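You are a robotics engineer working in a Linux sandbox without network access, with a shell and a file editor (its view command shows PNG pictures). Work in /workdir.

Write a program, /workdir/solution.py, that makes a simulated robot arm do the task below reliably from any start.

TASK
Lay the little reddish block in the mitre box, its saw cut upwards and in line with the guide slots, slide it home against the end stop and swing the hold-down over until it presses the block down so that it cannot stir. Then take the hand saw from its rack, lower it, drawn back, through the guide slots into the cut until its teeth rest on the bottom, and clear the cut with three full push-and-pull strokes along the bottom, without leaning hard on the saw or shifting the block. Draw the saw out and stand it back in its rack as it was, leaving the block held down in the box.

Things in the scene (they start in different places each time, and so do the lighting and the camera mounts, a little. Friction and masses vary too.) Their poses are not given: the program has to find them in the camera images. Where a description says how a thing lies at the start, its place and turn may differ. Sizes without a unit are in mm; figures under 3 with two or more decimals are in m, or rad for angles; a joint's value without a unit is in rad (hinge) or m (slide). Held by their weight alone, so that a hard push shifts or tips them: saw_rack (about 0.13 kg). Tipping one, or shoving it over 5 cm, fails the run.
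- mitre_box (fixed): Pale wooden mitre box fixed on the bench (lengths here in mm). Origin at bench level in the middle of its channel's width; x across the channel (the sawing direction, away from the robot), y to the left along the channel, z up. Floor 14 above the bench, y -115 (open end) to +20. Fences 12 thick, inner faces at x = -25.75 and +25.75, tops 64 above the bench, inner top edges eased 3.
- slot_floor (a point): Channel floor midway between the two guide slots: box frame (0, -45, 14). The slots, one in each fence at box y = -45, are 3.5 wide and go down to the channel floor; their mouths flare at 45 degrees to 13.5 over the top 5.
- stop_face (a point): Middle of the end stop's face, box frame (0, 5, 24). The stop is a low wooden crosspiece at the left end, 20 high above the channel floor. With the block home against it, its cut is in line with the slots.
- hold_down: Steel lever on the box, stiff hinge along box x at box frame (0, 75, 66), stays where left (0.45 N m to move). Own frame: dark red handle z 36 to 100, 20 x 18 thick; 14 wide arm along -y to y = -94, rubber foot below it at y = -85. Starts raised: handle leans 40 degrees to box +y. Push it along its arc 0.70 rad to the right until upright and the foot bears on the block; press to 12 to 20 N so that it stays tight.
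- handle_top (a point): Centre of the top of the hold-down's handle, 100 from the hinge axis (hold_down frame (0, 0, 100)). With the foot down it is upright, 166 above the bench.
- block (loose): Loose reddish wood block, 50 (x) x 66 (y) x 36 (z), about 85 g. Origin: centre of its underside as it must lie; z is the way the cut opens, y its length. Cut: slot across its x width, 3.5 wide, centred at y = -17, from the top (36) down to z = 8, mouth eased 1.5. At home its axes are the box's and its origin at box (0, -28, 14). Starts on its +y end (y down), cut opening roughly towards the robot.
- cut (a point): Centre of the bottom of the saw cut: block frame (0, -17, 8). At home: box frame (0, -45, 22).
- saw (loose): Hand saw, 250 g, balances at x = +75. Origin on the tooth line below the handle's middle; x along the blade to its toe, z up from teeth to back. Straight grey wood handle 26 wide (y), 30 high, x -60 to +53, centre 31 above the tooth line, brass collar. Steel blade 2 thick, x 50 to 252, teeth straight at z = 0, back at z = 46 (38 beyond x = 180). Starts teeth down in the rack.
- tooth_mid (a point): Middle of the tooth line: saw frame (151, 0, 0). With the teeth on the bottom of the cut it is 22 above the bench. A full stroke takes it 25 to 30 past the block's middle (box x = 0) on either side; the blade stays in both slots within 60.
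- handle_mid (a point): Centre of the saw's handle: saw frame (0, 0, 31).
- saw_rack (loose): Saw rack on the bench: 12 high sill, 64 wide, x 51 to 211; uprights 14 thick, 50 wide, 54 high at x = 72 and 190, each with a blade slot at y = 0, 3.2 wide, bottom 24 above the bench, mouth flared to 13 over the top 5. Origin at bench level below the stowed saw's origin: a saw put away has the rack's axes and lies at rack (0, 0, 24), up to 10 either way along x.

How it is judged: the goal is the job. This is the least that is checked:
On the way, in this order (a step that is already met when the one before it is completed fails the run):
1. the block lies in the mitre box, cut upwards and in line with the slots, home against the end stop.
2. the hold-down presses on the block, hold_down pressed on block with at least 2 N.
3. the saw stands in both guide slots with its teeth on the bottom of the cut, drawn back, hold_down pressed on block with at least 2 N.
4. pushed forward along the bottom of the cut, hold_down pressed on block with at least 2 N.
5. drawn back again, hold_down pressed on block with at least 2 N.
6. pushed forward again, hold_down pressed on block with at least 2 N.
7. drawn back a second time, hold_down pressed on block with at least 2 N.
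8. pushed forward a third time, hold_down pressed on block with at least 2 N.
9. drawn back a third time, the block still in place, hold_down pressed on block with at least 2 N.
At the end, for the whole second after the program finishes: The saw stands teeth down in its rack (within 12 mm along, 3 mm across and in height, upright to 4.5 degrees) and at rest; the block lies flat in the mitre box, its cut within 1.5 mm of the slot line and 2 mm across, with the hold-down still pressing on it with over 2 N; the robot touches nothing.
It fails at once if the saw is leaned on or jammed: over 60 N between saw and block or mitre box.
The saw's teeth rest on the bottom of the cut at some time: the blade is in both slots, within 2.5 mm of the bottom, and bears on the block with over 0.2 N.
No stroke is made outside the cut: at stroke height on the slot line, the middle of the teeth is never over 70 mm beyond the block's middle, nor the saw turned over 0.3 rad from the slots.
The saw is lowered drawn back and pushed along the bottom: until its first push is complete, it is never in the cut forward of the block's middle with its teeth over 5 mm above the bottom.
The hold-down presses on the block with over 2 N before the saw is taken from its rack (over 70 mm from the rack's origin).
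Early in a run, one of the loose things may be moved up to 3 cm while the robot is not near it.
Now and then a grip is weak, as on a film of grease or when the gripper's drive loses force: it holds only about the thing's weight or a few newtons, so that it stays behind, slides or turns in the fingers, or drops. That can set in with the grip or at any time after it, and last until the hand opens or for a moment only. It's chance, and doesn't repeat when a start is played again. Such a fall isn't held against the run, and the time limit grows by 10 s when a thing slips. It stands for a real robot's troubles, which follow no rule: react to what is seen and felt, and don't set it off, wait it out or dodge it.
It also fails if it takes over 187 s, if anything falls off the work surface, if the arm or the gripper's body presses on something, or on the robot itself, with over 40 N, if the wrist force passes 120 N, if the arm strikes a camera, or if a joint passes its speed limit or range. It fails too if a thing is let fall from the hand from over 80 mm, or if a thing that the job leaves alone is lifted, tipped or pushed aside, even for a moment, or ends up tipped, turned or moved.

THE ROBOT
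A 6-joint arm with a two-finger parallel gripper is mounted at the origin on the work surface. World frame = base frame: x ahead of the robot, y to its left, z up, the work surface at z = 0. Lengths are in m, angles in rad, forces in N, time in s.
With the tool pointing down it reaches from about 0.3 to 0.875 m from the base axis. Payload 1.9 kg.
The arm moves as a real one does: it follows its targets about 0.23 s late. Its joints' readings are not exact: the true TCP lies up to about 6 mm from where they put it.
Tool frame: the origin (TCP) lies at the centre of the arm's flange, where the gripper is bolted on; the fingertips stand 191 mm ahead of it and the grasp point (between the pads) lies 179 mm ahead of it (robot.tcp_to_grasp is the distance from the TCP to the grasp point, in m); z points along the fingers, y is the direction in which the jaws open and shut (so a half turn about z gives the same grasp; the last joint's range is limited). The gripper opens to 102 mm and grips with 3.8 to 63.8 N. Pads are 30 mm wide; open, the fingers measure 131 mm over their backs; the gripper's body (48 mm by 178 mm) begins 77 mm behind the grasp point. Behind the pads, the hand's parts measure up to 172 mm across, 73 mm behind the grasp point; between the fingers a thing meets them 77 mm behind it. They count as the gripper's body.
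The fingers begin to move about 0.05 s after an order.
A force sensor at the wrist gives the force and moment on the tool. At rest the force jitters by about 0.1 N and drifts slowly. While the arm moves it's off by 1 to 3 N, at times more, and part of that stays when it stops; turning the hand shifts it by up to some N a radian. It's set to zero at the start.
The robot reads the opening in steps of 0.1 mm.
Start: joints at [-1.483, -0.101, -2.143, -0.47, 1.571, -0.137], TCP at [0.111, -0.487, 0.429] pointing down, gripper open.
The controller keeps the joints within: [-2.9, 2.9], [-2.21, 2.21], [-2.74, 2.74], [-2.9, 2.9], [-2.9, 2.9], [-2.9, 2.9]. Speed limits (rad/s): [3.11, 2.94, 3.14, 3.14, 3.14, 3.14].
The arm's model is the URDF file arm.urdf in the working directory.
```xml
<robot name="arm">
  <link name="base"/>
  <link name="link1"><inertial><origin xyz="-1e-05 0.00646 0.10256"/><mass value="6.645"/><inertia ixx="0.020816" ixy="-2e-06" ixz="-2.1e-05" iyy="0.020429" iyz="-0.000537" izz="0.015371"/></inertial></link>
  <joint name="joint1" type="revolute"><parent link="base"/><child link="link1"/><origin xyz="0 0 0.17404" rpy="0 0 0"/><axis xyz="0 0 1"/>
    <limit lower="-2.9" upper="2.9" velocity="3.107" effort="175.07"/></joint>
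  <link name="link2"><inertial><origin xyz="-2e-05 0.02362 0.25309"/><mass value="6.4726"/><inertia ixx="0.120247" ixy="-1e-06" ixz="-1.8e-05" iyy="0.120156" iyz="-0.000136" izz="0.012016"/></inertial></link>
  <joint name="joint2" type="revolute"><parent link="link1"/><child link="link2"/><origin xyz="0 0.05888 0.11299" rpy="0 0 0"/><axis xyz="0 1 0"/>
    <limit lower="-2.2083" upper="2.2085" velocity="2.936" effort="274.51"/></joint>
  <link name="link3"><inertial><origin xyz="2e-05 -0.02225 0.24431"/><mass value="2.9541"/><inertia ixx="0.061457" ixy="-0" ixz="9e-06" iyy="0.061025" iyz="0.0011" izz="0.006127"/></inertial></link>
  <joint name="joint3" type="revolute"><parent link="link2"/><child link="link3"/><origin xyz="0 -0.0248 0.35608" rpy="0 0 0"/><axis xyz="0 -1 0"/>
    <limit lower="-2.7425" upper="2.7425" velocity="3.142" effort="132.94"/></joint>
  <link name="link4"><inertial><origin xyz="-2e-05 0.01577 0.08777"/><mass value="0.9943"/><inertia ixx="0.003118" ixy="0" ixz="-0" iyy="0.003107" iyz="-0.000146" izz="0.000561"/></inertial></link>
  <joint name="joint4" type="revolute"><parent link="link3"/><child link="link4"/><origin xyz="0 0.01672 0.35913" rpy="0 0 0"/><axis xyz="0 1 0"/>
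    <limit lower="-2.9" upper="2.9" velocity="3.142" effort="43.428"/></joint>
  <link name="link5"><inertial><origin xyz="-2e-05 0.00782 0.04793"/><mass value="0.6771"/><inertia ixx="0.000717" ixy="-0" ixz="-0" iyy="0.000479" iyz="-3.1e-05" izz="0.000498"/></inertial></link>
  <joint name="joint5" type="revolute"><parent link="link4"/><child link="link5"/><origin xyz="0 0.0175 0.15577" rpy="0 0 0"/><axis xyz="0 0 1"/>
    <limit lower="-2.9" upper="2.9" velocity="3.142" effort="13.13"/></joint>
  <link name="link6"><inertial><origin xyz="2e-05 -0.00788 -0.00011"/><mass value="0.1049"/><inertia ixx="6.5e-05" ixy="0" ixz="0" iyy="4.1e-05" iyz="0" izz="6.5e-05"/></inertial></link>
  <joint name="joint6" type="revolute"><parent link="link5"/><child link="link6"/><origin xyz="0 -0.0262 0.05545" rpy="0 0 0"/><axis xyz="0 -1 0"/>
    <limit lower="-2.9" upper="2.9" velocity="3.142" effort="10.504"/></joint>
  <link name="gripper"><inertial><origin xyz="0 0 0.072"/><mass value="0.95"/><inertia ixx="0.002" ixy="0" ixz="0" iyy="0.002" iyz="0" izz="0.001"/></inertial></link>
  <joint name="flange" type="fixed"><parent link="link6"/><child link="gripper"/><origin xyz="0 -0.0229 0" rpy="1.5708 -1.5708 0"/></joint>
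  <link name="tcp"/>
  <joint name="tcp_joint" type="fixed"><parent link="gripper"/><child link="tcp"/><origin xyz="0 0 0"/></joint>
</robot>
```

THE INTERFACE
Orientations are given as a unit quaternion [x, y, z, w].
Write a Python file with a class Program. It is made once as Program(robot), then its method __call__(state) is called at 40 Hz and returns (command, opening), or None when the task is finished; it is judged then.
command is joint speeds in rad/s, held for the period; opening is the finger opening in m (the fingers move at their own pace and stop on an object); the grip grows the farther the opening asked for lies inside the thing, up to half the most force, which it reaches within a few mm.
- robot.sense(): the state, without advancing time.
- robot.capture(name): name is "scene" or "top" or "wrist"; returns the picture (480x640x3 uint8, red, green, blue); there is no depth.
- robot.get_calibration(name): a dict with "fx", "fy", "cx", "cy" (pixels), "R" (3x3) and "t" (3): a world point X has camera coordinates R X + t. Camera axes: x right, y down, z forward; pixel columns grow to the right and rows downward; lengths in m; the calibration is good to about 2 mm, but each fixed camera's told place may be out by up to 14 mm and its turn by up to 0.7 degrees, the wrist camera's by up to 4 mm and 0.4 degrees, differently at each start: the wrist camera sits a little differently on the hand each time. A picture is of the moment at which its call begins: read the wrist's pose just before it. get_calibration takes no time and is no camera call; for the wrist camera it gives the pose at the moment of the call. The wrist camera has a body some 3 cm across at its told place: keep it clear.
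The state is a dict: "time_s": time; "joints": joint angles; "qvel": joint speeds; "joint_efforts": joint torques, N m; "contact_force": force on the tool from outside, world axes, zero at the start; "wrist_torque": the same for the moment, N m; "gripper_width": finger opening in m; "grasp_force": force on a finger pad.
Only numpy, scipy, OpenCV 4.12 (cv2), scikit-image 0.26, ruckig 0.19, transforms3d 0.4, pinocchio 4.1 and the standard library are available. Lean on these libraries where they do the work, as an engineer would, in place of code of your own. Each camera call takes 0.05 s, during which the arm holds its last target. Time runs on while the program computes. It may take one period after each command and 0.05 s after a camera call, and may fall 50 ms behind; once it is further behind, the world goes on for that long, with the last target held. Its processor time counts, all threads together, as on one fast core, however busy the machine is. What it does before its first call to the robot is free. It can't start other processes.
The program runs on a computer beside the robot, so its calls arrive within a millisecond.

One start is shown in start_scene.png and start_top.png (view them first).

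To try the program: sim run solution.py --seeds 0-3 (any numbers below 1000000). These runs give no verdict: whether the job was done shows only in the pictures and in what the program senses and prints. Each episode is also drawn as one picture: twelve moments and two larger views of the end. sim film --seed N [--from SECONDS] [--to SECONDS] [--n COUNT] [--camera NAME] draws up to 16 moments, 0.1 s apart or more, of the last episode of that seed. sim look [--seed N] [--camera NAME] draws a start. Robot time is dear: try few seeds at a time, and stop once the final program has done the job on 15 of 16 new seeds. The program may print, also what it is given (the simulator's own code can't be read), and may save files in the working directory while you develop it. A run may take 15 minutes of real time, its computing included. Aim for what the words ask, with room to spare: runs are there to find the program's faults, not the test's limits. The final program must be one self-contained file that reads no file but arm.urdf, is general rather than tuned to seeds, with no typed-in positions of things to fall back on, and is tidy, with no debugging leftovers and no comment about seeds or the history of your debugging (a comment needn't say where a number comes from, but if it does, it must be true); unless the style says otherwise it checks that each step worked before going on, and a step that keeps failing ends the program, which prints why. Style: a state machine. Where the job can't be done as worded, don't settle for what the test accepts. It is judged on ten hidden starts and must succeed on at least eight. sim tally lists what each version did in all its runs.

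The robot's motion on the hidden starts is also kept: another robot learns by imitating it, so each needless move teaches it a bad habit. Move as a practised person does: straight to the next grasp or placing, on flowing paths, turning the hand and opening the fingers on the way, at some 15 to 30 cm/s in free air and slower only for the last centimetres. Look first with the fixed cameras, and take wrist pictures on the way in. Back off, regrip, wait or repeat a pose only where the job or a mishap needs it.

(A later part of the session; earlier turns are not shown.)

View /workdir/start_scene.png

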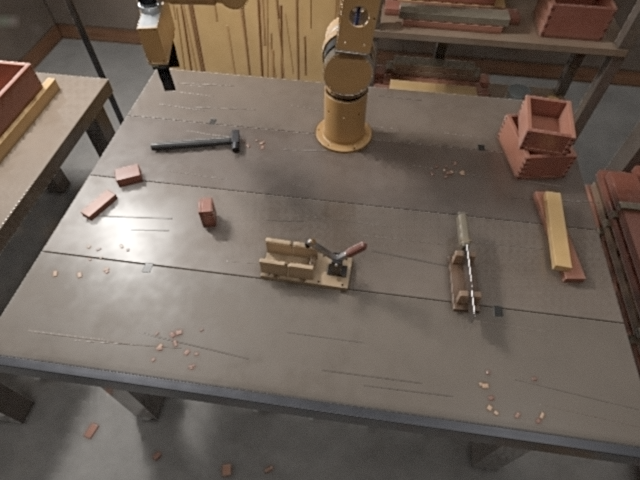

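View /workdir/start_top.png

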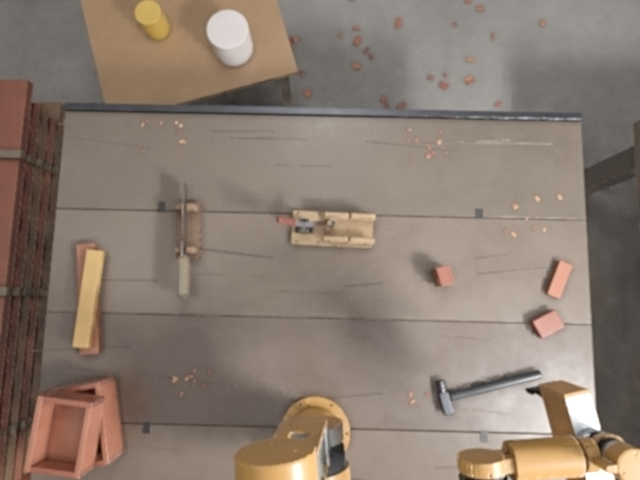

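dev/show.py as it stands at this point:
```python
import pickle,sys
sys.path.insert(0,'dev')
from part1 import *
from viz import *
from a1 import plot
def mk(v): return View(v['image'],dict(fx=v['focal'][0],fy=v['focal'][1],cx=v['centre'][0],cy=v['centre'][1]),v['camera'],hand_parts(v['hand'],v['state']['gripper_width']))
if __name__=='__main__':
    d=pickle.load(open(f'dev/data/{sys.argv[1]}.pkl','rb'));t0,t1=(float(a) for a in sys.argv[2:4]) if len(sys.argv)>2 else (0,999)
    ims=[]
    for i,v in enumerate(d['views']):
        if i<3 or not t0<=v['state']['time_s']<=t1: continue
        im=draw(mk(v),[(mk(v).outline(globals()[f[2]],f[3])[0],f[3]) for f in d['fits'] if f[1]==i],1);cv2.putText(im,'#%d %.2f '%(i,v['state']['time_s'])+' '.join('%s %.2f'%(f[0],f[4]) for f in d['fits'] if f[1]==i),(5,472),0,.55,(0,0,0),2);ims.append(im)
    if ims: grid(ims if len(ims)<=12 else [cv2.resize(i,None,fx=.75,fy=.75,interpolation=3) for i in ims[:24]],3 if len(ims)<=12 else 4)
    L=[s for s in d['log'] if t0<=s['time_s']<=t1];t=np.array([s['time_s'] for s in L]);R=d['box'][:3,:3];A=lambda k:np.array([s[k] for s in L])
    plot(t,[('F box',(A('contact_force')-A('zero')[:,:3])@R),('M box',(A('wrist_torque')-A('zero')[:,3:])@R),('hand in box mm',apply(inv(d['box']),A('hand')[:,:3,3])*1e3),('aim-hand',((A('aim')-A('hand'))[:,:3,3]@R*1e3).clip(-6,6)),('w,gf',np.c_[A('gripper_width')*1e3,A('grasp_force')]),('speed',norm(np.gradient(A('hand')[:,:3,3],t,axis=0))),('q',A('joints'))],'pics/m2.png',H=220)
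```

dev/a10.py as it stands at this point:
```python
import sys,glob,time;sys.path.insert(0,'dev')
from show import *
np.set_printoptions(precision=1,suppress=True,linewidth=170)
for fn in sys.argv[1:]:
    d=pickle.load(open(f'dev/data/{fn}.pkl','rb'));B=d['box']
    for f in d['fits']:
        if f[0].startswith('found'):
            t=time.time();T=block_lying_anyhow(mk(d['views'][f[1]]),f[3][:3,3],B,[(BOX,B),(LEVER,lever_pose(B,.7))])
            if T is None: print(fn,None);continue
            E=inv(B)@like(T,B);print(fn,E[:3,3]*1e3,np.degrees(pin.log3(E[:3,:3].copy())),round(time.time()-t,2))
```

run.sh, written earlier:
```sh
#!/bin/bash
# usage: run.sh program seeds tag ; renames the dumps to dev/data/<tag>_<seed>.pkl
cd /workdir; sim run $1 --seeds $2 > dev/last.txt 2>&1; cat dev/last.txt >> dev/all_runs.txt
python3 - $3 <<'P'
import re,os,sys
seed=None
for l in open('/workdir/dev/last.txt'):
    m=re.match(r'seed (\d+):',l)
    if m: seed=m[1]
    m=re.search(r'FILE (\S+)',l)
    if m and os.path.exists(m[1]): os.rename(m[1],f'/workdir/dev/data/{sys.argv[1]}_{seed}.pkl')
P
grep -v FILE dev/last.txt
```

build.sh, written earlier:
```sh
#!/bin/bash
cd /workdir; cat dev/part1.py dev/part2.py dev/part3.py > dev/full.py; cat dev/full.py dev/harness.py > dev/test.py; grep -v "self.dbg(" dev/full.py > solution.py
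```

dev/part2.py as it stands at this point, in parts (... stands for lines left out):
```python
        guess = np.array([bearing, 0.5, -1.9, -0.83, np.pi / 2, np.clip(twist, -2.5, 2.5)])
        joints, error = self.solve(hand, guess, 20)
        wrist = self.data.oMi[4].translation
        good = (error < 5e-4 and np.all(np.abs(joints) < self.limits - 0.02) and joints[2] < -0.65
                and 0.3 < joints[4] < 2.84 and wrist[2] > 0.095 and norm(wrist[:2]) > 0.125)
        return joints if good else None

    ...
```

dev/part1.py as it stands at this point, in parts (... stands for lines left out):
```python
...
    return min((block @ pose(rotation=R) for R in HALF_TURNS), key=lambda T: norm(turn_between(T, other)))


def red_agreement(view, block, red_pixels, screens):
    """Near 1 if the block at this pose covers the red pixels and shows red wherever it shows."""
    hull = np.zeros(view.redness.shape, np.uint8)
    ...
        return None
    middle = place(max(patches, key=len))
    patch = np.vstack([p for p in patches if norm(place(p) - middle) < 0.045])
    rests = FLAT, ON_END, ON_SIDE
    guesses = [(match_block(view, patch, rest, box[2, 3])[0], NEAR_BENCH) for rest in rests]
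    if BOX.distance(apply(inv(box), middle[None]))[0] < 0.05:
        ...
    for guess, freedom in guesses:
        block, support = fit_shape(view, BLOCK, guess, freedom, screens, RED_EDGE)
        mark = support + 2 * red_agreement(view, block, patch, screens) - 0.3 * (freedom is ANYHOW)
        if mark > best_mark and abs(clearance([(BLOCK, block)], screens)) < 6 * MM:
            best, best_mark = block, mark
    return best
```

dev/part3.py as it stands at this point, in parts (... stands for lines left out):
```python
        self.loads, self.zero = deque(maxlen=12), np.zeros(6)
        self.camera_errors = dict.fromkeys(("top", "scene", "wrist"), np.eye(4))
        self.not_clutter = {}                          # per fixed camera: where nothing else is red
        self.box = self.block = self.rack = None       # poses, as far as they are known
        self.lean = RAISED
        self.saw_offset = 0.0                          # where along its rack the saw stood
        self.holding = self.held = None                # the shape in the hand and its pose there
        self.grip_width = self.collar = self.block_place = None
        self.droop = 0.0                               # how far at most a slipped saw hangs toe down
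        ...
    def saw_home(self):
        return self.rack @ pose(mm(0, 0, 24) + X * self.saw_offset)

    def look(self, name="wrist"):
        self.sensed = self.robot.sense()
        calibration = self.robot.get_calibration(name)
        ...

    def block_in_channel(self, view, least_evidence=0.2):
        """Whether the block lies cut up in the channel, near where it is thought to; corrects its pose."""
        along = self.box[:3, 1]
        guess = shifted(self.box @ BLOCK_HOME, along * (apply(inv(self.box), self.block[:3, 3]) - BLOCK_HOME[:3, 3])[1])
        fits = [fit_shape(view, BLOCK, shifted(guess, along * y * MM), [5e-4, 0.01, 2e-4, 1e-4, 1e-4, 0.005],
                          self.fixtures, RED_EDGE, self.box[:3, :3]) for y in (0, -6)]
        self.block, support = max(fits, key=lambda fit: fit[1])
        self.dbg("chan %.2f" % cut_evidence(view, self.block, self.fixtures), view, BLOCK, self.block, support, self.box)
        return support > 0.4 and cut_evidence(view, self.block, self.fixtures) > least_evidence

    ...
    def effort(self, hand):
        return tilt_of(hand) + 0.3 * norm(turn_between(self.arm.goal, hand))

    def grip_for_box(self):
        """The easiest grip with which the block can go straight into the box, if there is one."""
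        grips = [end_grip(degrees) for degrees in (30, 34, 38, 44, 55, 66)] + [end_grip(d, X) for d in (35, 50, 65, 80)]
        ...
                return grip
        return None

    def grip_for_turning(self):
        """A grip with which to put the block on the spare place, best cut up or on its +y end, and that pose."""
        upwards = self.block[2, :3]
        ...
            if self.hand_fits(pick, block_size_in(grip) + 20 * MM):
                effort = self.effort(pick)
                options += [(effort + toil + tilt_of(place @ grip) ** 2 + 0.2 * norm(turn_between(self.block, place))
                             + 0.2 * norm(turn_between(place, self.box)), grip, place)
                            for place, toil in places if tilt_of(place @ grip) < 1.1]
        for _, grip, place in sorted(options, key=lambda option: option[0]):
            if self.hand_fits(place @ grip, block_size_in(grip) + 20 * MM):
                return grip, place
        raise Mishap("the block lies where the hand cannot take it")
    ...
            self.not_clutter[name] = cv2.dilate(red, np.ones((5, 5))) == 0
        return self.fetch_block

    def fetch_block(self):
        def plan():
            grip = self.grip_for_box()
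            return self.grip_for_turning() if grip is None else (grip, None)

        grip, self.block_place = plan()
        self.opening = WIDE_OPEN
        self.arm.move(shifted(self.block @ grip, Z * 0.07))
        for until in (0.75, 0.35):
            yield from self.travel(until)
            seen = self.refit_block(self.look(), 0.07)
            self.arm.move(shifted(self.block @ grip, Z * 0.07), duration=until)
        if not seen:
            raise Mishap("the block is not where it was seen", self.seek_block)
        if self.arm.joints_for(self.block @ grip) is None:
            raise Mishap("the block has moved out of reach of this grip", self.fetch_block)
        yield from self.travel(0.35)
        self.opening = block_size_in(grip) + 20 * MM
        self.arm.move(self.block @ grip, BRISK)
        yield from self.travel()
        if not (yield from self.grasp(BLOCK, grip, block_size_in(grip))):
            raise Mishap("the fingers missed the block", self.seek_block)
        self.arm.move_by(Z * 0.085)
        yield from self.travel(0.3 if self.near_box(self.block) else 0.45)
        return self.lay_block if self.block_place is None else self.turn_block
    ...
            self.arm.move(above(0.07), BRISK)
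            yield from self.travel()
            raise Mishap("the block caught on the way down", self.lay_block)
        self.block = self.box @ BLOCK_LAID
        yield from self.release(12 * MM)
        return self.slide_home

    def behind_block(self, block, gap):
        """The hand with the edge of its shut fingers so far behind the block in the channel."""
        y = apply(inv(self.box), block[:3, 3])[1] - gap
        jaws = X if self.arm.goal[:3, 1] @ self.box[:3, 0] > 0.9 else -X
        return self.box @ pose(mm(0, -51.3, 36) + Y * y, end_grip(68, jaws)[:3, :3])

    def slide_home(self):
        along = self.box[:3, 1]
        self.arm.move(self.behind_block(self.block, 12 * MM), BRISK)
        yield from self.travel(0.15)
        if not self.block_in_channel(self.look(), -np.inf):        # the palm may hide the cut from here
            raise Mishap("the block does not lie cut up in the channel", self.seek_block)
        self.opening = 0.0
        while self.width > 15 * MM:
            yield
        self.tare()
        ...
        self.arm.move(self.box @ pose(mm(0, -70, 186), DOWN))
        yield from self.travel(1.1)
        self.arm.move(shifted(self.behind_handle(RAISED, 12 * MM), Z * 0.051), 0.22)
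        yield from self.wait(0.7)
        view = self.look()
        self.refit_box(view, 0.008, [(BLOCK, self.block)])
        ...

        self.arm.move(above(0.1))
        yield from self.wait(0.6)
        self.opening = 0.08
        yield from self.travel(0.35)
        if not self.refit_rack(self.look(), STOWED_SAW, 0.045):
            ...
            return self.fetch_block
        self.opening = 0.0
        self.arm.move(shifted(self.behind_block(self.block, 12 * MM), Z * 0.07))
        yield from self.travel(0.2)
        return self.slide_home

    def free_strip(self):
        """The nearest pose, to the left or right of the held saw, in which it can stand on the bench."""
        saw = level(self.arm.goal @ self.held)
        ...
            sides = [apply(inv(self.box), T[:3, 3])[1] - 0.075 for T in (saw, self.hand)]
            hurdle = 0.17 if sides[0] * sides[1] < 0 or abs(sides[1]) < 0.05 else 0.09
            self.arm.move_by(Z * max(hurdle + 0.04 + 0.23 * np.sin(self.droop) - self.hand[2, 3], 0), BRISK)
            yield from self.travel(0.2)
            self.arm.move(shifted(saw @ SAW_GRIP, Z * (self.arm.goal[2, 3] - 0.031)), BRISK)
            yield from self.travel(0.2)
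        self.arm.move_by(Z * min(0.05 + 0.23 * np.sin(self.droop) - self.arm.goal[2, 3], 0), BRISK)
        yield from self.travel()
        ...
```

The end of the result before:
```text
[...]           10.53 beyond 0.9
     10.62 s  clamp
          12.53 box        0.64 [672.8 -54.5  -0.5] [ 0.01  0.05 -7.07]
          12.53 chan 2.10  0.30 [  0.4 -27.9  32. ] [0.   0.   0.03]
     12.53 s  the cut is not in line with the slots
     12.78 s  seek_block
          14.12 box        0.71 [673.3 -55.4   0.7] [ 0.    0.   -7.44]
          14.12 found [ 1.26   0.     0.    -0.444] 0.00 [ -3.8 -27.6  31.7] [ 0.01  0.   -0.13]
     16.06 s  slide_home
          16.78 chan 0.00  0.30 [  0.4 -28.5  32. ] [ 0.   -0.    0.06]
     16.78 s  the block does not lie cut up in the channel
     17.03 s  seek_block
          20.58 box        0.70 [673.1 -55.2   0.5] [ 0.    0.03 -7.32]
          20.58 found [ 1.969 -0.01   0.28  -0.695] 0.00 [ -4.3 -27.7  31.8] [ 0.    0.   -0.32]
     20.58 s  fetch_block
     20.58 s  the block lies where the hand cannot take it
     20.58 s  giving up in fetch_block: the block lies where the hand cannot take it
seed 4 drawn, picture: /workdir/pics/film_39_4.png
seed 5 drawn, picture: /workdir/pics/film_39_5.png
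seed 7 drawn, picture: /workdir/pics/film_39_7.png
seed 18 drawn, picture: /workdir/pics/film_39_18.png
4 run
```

```bash
cd /workdir; python3 dev/show.py r_18 0 17
```

View /workdir/pics/m.png

View /workdir/pics/film_39_5.png

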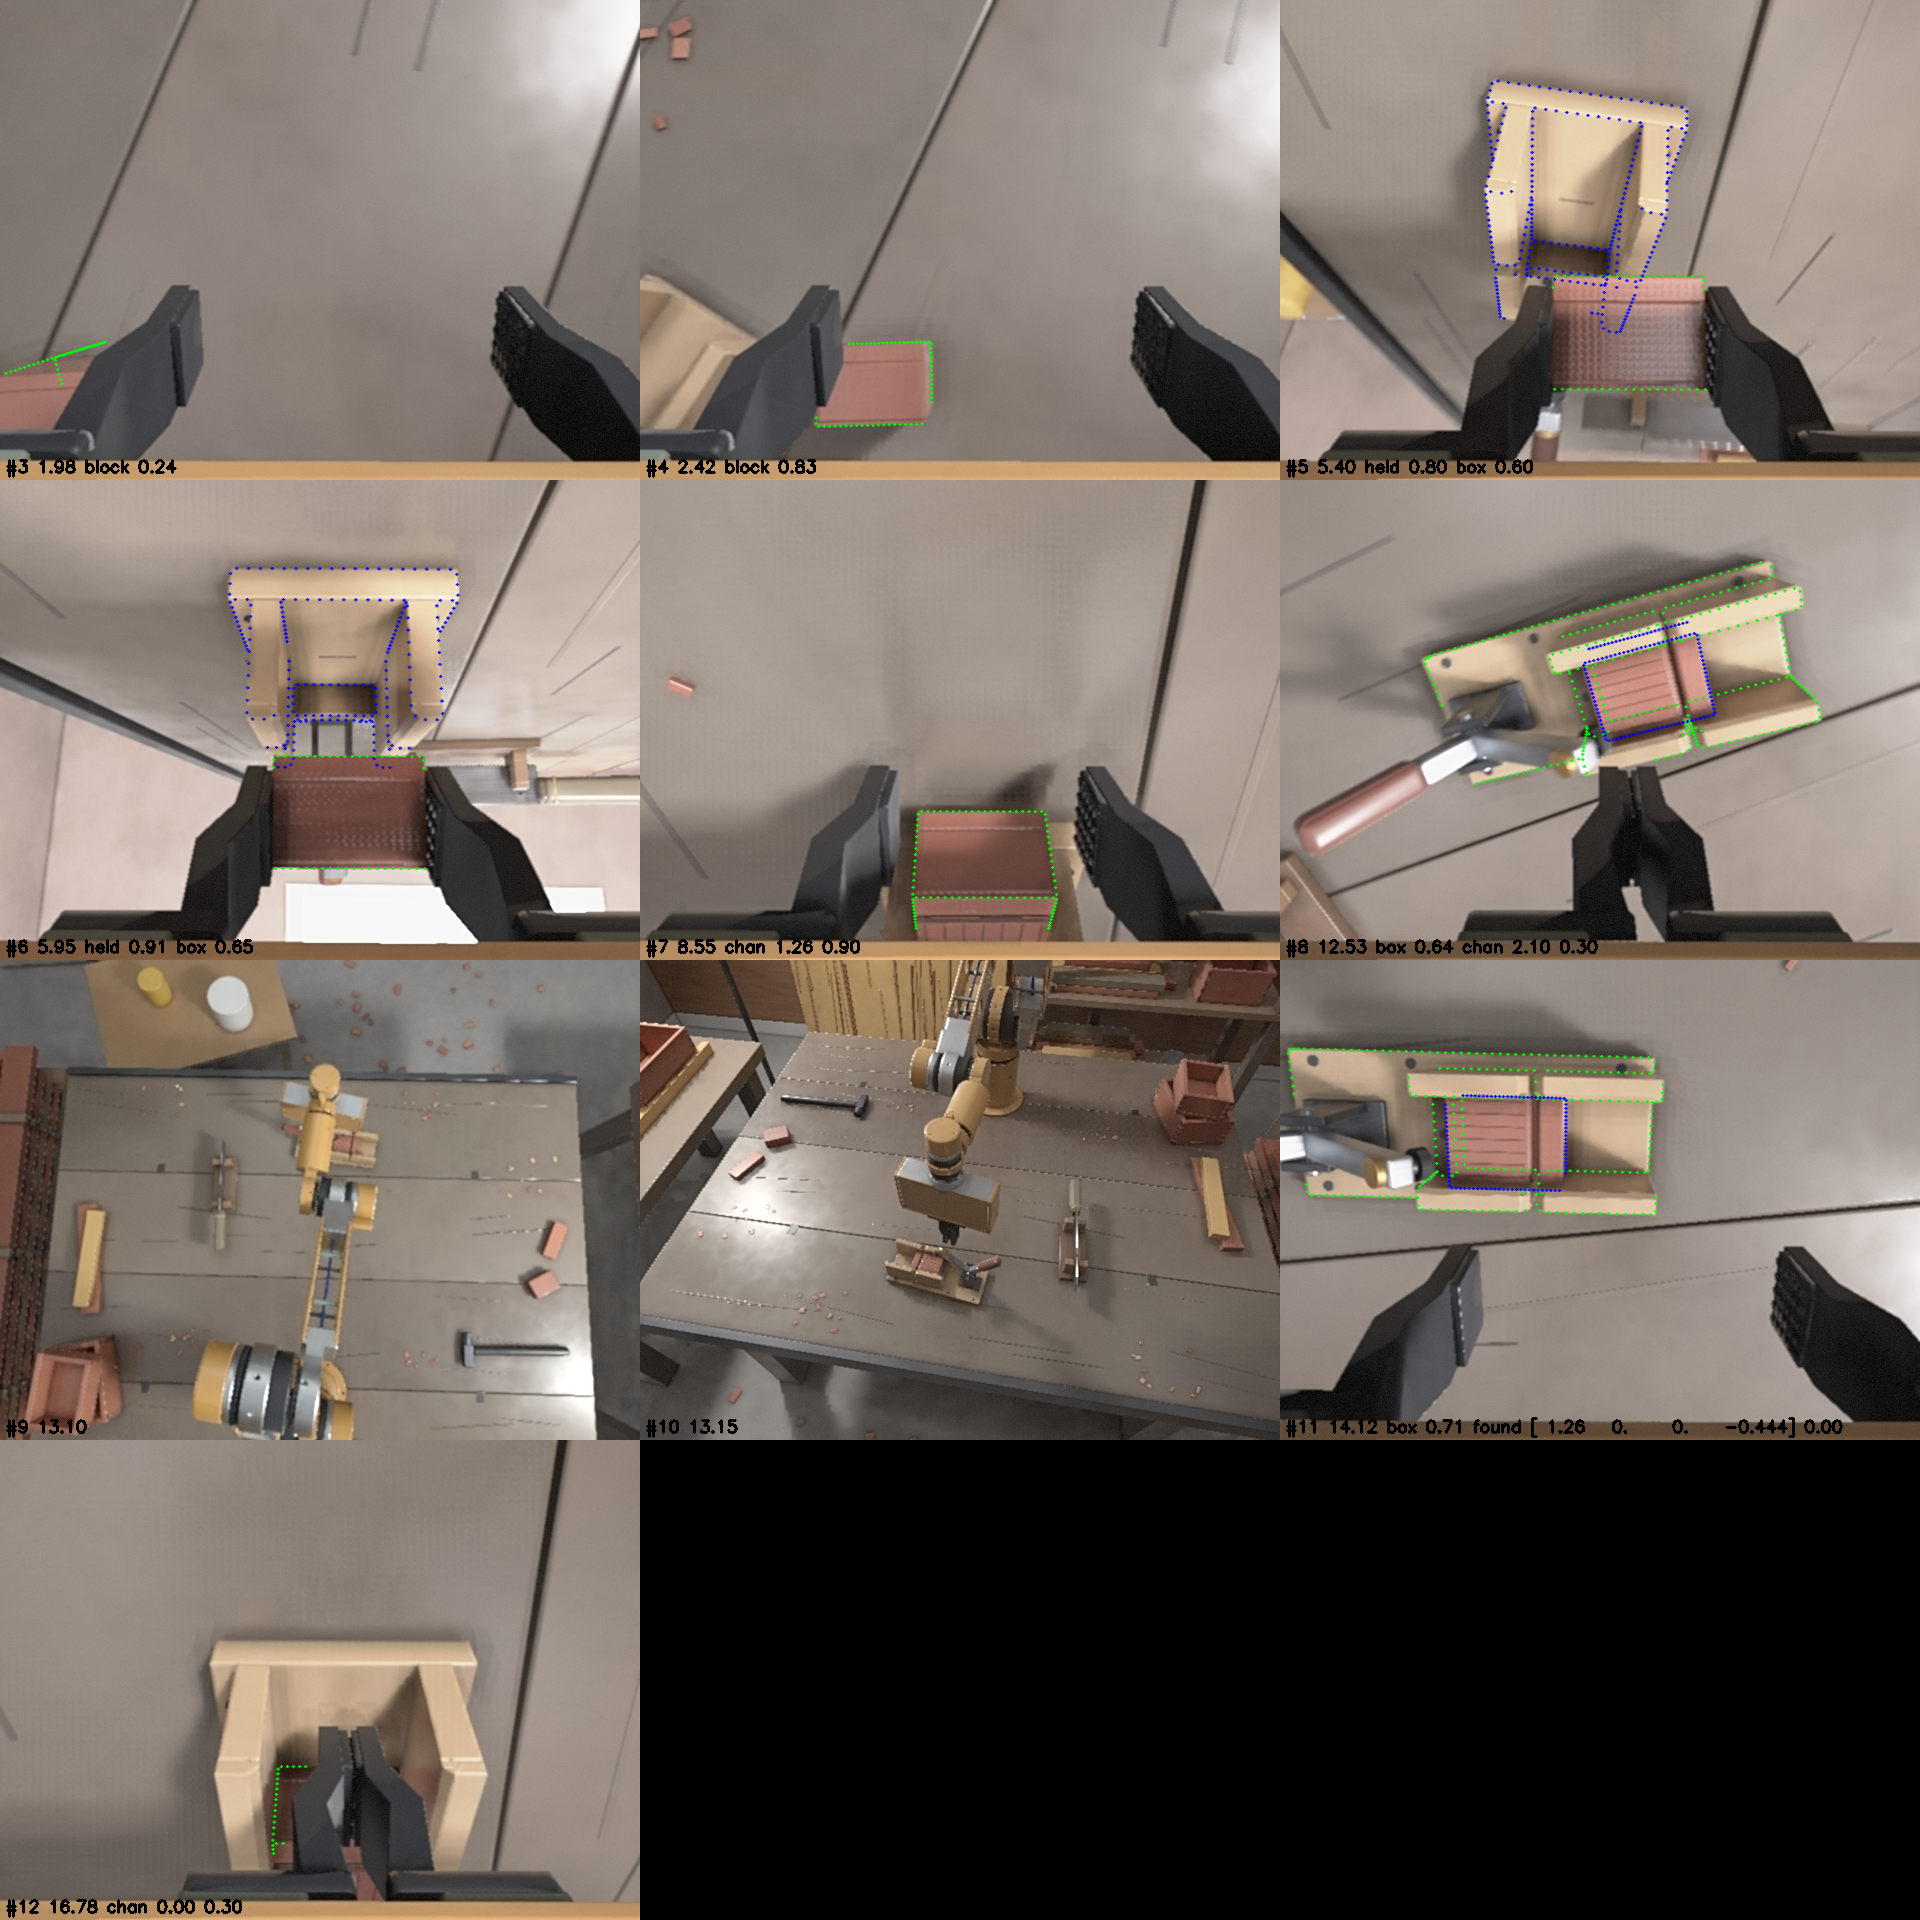

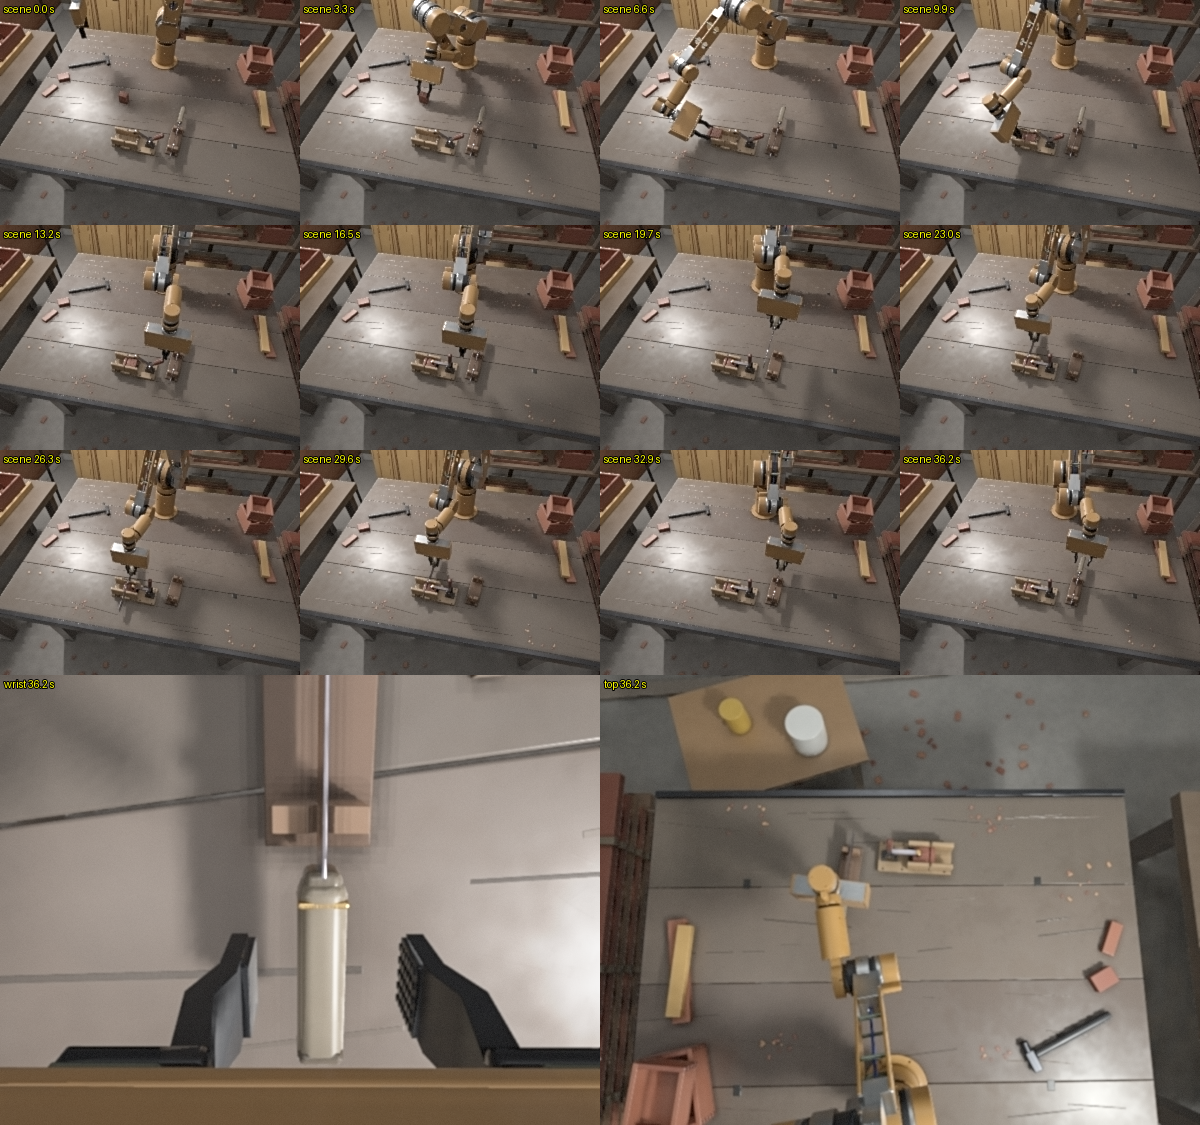

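```bash
cd /workdir; python3 - <<'E'
s=open('dev/part2.py').read()
s=s.replace("joints[2] < -0.65\n","joints[2] < -0.55\n")
open('dev/part2.py','w').write(s)
s=open('dev/part1.py').read()
s=s.replace('''def red_agreement(''','''def fit_in_channel(view, box, y, screens, rest=FLAT):
    """The block's pose on the channel's floor near y, from the edges of its two ends."""
    block = box @ pose((0, y, 14 * MM + rest[1]), rest[0])
    for reaches in ((10, 6, 4), (3, 2)):
        outline = view.outline(BLOCK, block, screens)
        ends = [part[np.abs(outline[1][:, 0]) > 0.9] for part in outline]
        block, support = fit_edges(view, ends, block, [1e-5, 0.01, 2e-4, 1e-5, 1e-5, 0.005], reaches,
                                   RED_EDGE, box[:3, :3])
    return block, support


def red_agreement(''')
a=s.index("    rests = FLAT, ON_END, ON_SIDE");b=s.index("        if mark > best_mark")
s=s[:a]+'''
    def fit(rest, floor, freedom):
        return fit_shape(view, BLOCK, match_block(view, patch, rest, floor)[0], freedom, screens, RED_EDGE)

    rests = FLAT, ON_END, ON_SIDE
    fits = [fit(rest, box[2, 3], NEAR_BENCH) for rest in rests]
    if BOX.distance(apply(inv(box), middle[None]))[0] < 0.05:
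        y = apply(inv(box), place(patch))[1]
        fits += [fit_in_channel(view, box, y + dy, screens, rest) for rest in rests[:2] for dy in (-0.01, 0, 0.01)]
        for (R, height), k, floor in itertools.product(rests, range(4), (0.012, 0.035, 0.06)):
            leaning, support = fit((rot(rot(Z * k * np.pi / 2) @ X * 0.35) @ R, height), floor, ANYHOW)
            fits.append((leaning, support - 0.3))
    best, best_mark = None, 1.7
    for block, support in fits:
        mark = support + 2 * red_agreement(view, block, patch, screens)
'''+s[b:]
open('dev/part1.py','w').write(s)

s=open('dev/part3.py').read()
a=s.index('''        along = self.box[:3, 1]
        guess = shifted(self.box @ BLOCK_HOME''');b=s.index('        self.dbg("chan')
s=s[:a]+'''        y = apply(inv(self.box), self.block[:3, 3])[1]
        fits = [fit_in_channel(view, self.box, y + dy, self.fixtures) for dy in (0, -6 * MM)]
        self.block, support = max(fits, key=lambda fit: fit[1])
'''+s[b:]
a=s.index("    def look(self");b=s.index("    def tare")
s=s[:a]+'''    def outlook(self, name="wrist"):
        """A camera's present view, without a picture."""
        calibration = self.robot.get_calibration(name)
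        camera = inv(pose(calibration["t"], calibration["R"])) @ self.camera_errors[name]
        return View(None, calibration, camera, hand_parts(self.hand, self.width))

    def look(self, name="wrist"):
        self.sensed = self.robot.sense()
        view = self.outlook(name)
        view.image = self.robot.capture(name)
        return view

'''+s[b:]
a=s.index("    def grip_for_box");b=s.index("    def grip_for_turning")
s=s[:a]+s[a:b].replace("grip_for_box(self)","grip_for_box(self, block)").replace("self.block","block")+s[b:]
s=s.replace("turn_between(place, self.box)), grip, place)","turn_between(place, self.box)), toil, grip, place)")
s=s.replace('''        for _, grip, place in sorted(options, key=lambda option: option[0]):
            if self.hand_fits(place @ grip, block_size_in(grip) + 20 * MM):''','''        for _, toil, grip, place in sorted(options, key=lambda option: option[0]):
            if (self.hand_fits(place @ grip, block_size_in(grip) + 20 * MM)
                    and (toil > 1 or self.grip_for_box(place) is not None)):''')
a=s.index("    def fetch_block");b=s.index("        if self.arm.joints_for(self.block @ grip) is None")
s=s[:a]+'''    def fetch_block(self):
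        def approach():
            hand = self.block @ grip
            drawn_back = shifted(hand, Z * 0.03 - hand[:3, 2] * 0.05)
            return shifted(hand, Z * 0.07) if self.arm.joints_for(drawn_back) is None else drawn_back

        grip, self.block_place = self.grip_for_box(self.block), None
        if grip is None:
            grip, self.block_place = self.grip_for_turning()
        self.opening = WIDE_OPEN
        self.arm.move(approach())
        for until in (0.75, 0.35, 0.1, 0.1):
            yield from self.travel(until)
            while self.arm.time_left > 0.1 and not self.outlook().sees(apply(self.block, BLOCK.corners[0])).all():
                yield
            expected = self.block
            if self.refit_block(self.look(), 0.07):
                self.arm.move(approach(), duration=self.arm.time_left)
                if self.arm.time_left < 0.4 and norm((self.block - expected)[:3, 3]) < 8 * MM:
                    break
        else:
            raise Mishap("the block is not where it was seen", self.seek_block)
'''+s[b:]
a=s.index("        self.block = self.box @ BLOCK_LAID\n");b=s.index("    def behind_block")
s=s[:a]+'''        self.block = self.box @ BLOCK_LAID
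        yield from self.release(12 * MM)
        self.arm.move(self.behind_block(self.block, 12 * MM), BRISK)
        yield from self.travel(0.15)
        if not self.block_in_channel(self.look(), -np.inf):            # the palm may hide the cut from here
            raise Mishap("the block does not lie flat in the channel", self.seek_block)
        return self.slide_home

'''+s[b:]
a=s.index("    def slide_home");b=s.index("        self.opening = 0.0\n        while self.width")
s=s[:a]+'''    def slide_home(self):
        """Push the block with shut fingers until the end stop is felt."""
        along = self.box[:3, 1]
'''+s[b:]
s=s.replace('''        yield from self.travel(0.2)
        return self.slide_home''','''        yield from self.travel(0.2)
        self.arm.move(self.behind_block(self.block, 12 * MM), BRISK)
        yield from self.travel()
        return self.slide_home''')
s=s.replace("yield from self.wait(0.7)","yield from self.wait(0.85)")
open('dev/part3.py','w').write(s)
E
cat > dev/tamper.sh <<'E'
#!/bin/bash
# usage: tamper.sh seeds tag state delay duration mode   (mode: slack | open); development only
cd /workdir; f=dev/t_$2.py; cp dev/test.py $f
cat >> $f <<P
_t = dict(on=None, over=False)
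def tamper(self, out):
    now = self.sensed['time_s']; at = [t for t, s in self._said if s == '$3']
    if _t['over'] or not at or now < at[0] + $4: return out
    if _t['on'] is None: _t['on'] = now; _t['w'] = self.width; print('      TAMPER $6 at', now)
    if now > _t['on'] + $5 or not self.holding: _t['over'] = True; return out
    return out[0], _t['w'] + dict(open=0.002, slack=-0.00025)['$6']
P
dev/run.sh $f $1 $2
E
chmod +x dev/tamper.sh; dev/build.sh; python3 dev/a10.py r_18
dev/tamper.sh 18 ta lay_block 0.3 0.3 open | grep -v "collar.* 0.00 \["; dev/tamper.sh 8 tb enter_cut 0 9 slack | sed -n '/fetch_saw/,$p;1,2p'; python3 dev/show.py tb_8 17 30
```

```text
r_18 [  0.  -27.9  32. ] [ 0.   0.  -0.1] 0.51
r_18 [ -0.  -27.7  32. ] [ 0.  0. -0.] 0.48
seed 18: ran (51.93 s)
  peaks (forces smoothed over 0.04 s; joint_speed as a share of its limit): {'wrist_N': 18.08, 'joint_speed': 0.65}
  printed:
      0.00 s  survey
           0.17 mount 0.86 [-1.211 -4.029  1.541]
      0.17 s  fetch_block
           2.42 block      0.85 [ 553.  -177.4   33.6] [-88.48 -19.37  19.37]
           2.50 block      0.89 [ 551.8 -178.    34.4] [-88.49 -19.32  19.32]
      4.10 s  lay_block
          TAMPER open at 4.4
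      4.85 s  the block left the fingers
      5.05 s  seek_block
           7.42 found [-0.529  0.     0.    -0.505] 0.00 [-167.1 -100.1   18.6] [-145.03 -106.61    0.01]
           8.62 found [-1.327  0.293 -0.355 -0.937] 0.00 [-166.9 -100.4   17.7] [145.23 106.33  -0.01]
      8.62 s  fetch_block
           8.93 block      0.68 [ 496.4 -120.    17.4] [152.15  96.17  -0.02]
           9.53 block      0.65 [ 496.4 -119.8   18.5] [152.07  96.3   -0.02]
     11.05 s  turn_block
          12.93 held       0.85 [-0.  -0.8  0.5] [ 0.13  0.   -0.  ]
          14.68 beyond 0.4
     15.22 s  fetch_block
          16.30 block      0.88 [ 646.9 -255.6   34.4] [-89.88   5.95  -5.95]
          16.75 block      0.91 [ 647.1 -254.7   34.9] [-89.88   6.04  -6.03]
     18.20 s  lay_block
          19.57 held       0.81 [-0.   1.5  0.4] [-0.06 -0.02  0.  ]
          19.57 box        0.59 [674.  -54.5   1.1] [-0.02 -0.02 -7.68]
          20.12 held       0.90 [-0.   2.4  0.4] [ 0.03 -0.02 -0.  ]
          20.12 box        0.66 [673.6 -55.4   0.1] [-0.05 -0.01 -7.6 ]
          21.90 beyond 0.6
          22.88 chan 1.26  0.88 [  -0.  -106.3   32. ] [ 0.   -0.    0.04]
     22.88 s  slide_home
          24.82 beyond 0.7
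     24.93 s  clamp
          26.98 box        0.68 [673.5 -53.9  -0.1] [-0.01  0.05 -7.05]
          26.98 chan 1.54  0.80 [ -0.  -28.8  32. ] [-0.    0.    0.01]
          30.25 beyond 0.3
          30.35 press 18.7 [ 4.493 17.6   -1.303]
     30.50 s  fetch_saw
          31.85 rack       0.50 [425.3 255.2   0.1] [ 0.05 -0.01  1.1 ]
          32.42 rack       0.65 [426.3 254.9  -0.7] [-0.    0.01  0.96]
          32.42 offset 1.734723475976807e-17
          33.27 collar -0.0004999999999999796
     33.27 s  enter_cut
          38.38 beyond 0.9
     38.38 s  clear_cut
     44.98 s  stow_saw
          47.58 rack       0.73 [426.7 255.3   0.1] [-0.01 -0.    1.04]
          48.02 rack       0.73 [426.3 254.8  -0.4] [-0.    0.01  1.04]
          49.73 beyond 0.0
     49.73 s  leave_saw
          50.58 rack       0.67 [426.3 254.8  -0.1] [-0.    0.01  0.99]
          50.58 stowed 0.0005000000000000213 0.65 [ 1.7 -0.6 23.6] [ 0.   -0.   -0.11]
     50.58 s  job done
seed 18 drawn, picture: /workdir/pics/film_40_18.png
1 run
seed 8: ran (31.12 s)
  peaks (forces smoothed over 0.04 s; joint_speed as a share of its limit): {'wrist_N': 33.15, 'joint_speed': 0.63}
     15.88 s  fetch_saw
          16.88 rack       0.59 [470.6 297.8   0.8] [ 0.02  0.   -2.56]
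          17.45 rack       0.73 [470.8 297.6   0.4] [ 0.   -0.   -2.73]
          17.45 offset -0.004499999999999987
          18.30 collar -0.0004999999999999796
     18.30 s  enter_cut
          TAMPER slack at 18.3
          18.85 collar -0.25 [0.215 0.015] 0.00 [-12.2 331.9  45. ] [-0.    0.05 -7.8 ]
          19.27 collar -0.25 [0.211 0.011] 0.00 [-13.3 331.5  86.1] [-0.13  0.35 -7.8 ]
          19.50 collar -0.25 [0.213 0.011] 0.00 [-15.2 326.7 136.7] [ 0.02  0.   -7.51]
          19.73 collar -0.25 [0.207 0.011] 0.00 [-24.1 303.2 180. ] [ 0.16 -0.36 -6.97]
          19.95 collar -0.25 [0.201 0.011] 0.00 [-42.5 262.1 191.8] [ 0.11 -0.29 -6.16]
          20.18 collar -0.25 [0.197 0.013] 0.00 [-63.3 216.2 190.2] [ 0.05 -0.13 -5.26]
          20.40 collar 0.0 [0.194 0.015] 0.00 [-83.3 170.9 190. ] [ 0.03 -0.14 -4.32]
          20.62 collar 0.0 [0.189 0.016] 0.00 [-103.3  125.6  190. ] [ 0.01 -0.15 -3.38]
          20.85 collar 0.0 [0.184 0.014] 0.00 [-123.3   80.3  190.1] [-0.01 -0.16 -2.44]
          21.00 collar 0.0 [0.184 0.012] 0.00 [-136.9   49.4  190.1] [-0.03 -0.17 -1.89]
          21.20 collar 0.0 [0.182 0.014] 0.00 [-152.9   13.1  190.1] [-0.06 -0.2  -1.11]
          21.43 collar 0.0 [0.179 0.012] 0.00 [-168.6  -22.8  183.1] [-0.12 -0.24 -0.48]
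          21.65 collar 0.0 [0.181 0.012] 0.00 [-176.7  -42.6  157.8] [-0.19 -0.33 -0.16]
          21.88 collar 0.0 [0.186 0.012] 0.00 [-177.8  -46.   119.6] [-0.08 -0.13 -0.02]
          22.00 collar 0.0 [0.19  0.011] 0.00 [-174.5  -47.   100.6] [ 0.05  0.09 -0.  ]
          25.30 beyond -5.6
          25.30 collar -6.5 [0.211 0.018] 0.00 [-164.2  -46.8   27.8] [ 0.12  0.3  -0.  ]
     25.30 s  the saw slipped in the fingers
     25.30 s  rest_saw
          26.18 beyond: nothing met
     29.82 s  the saw jams in the cut
     29.82 s  giving up in rest_saw: the saw jams in the cut
seed 8 drawn, picture: /workdir/pics/film_41_8.png
1 run
```

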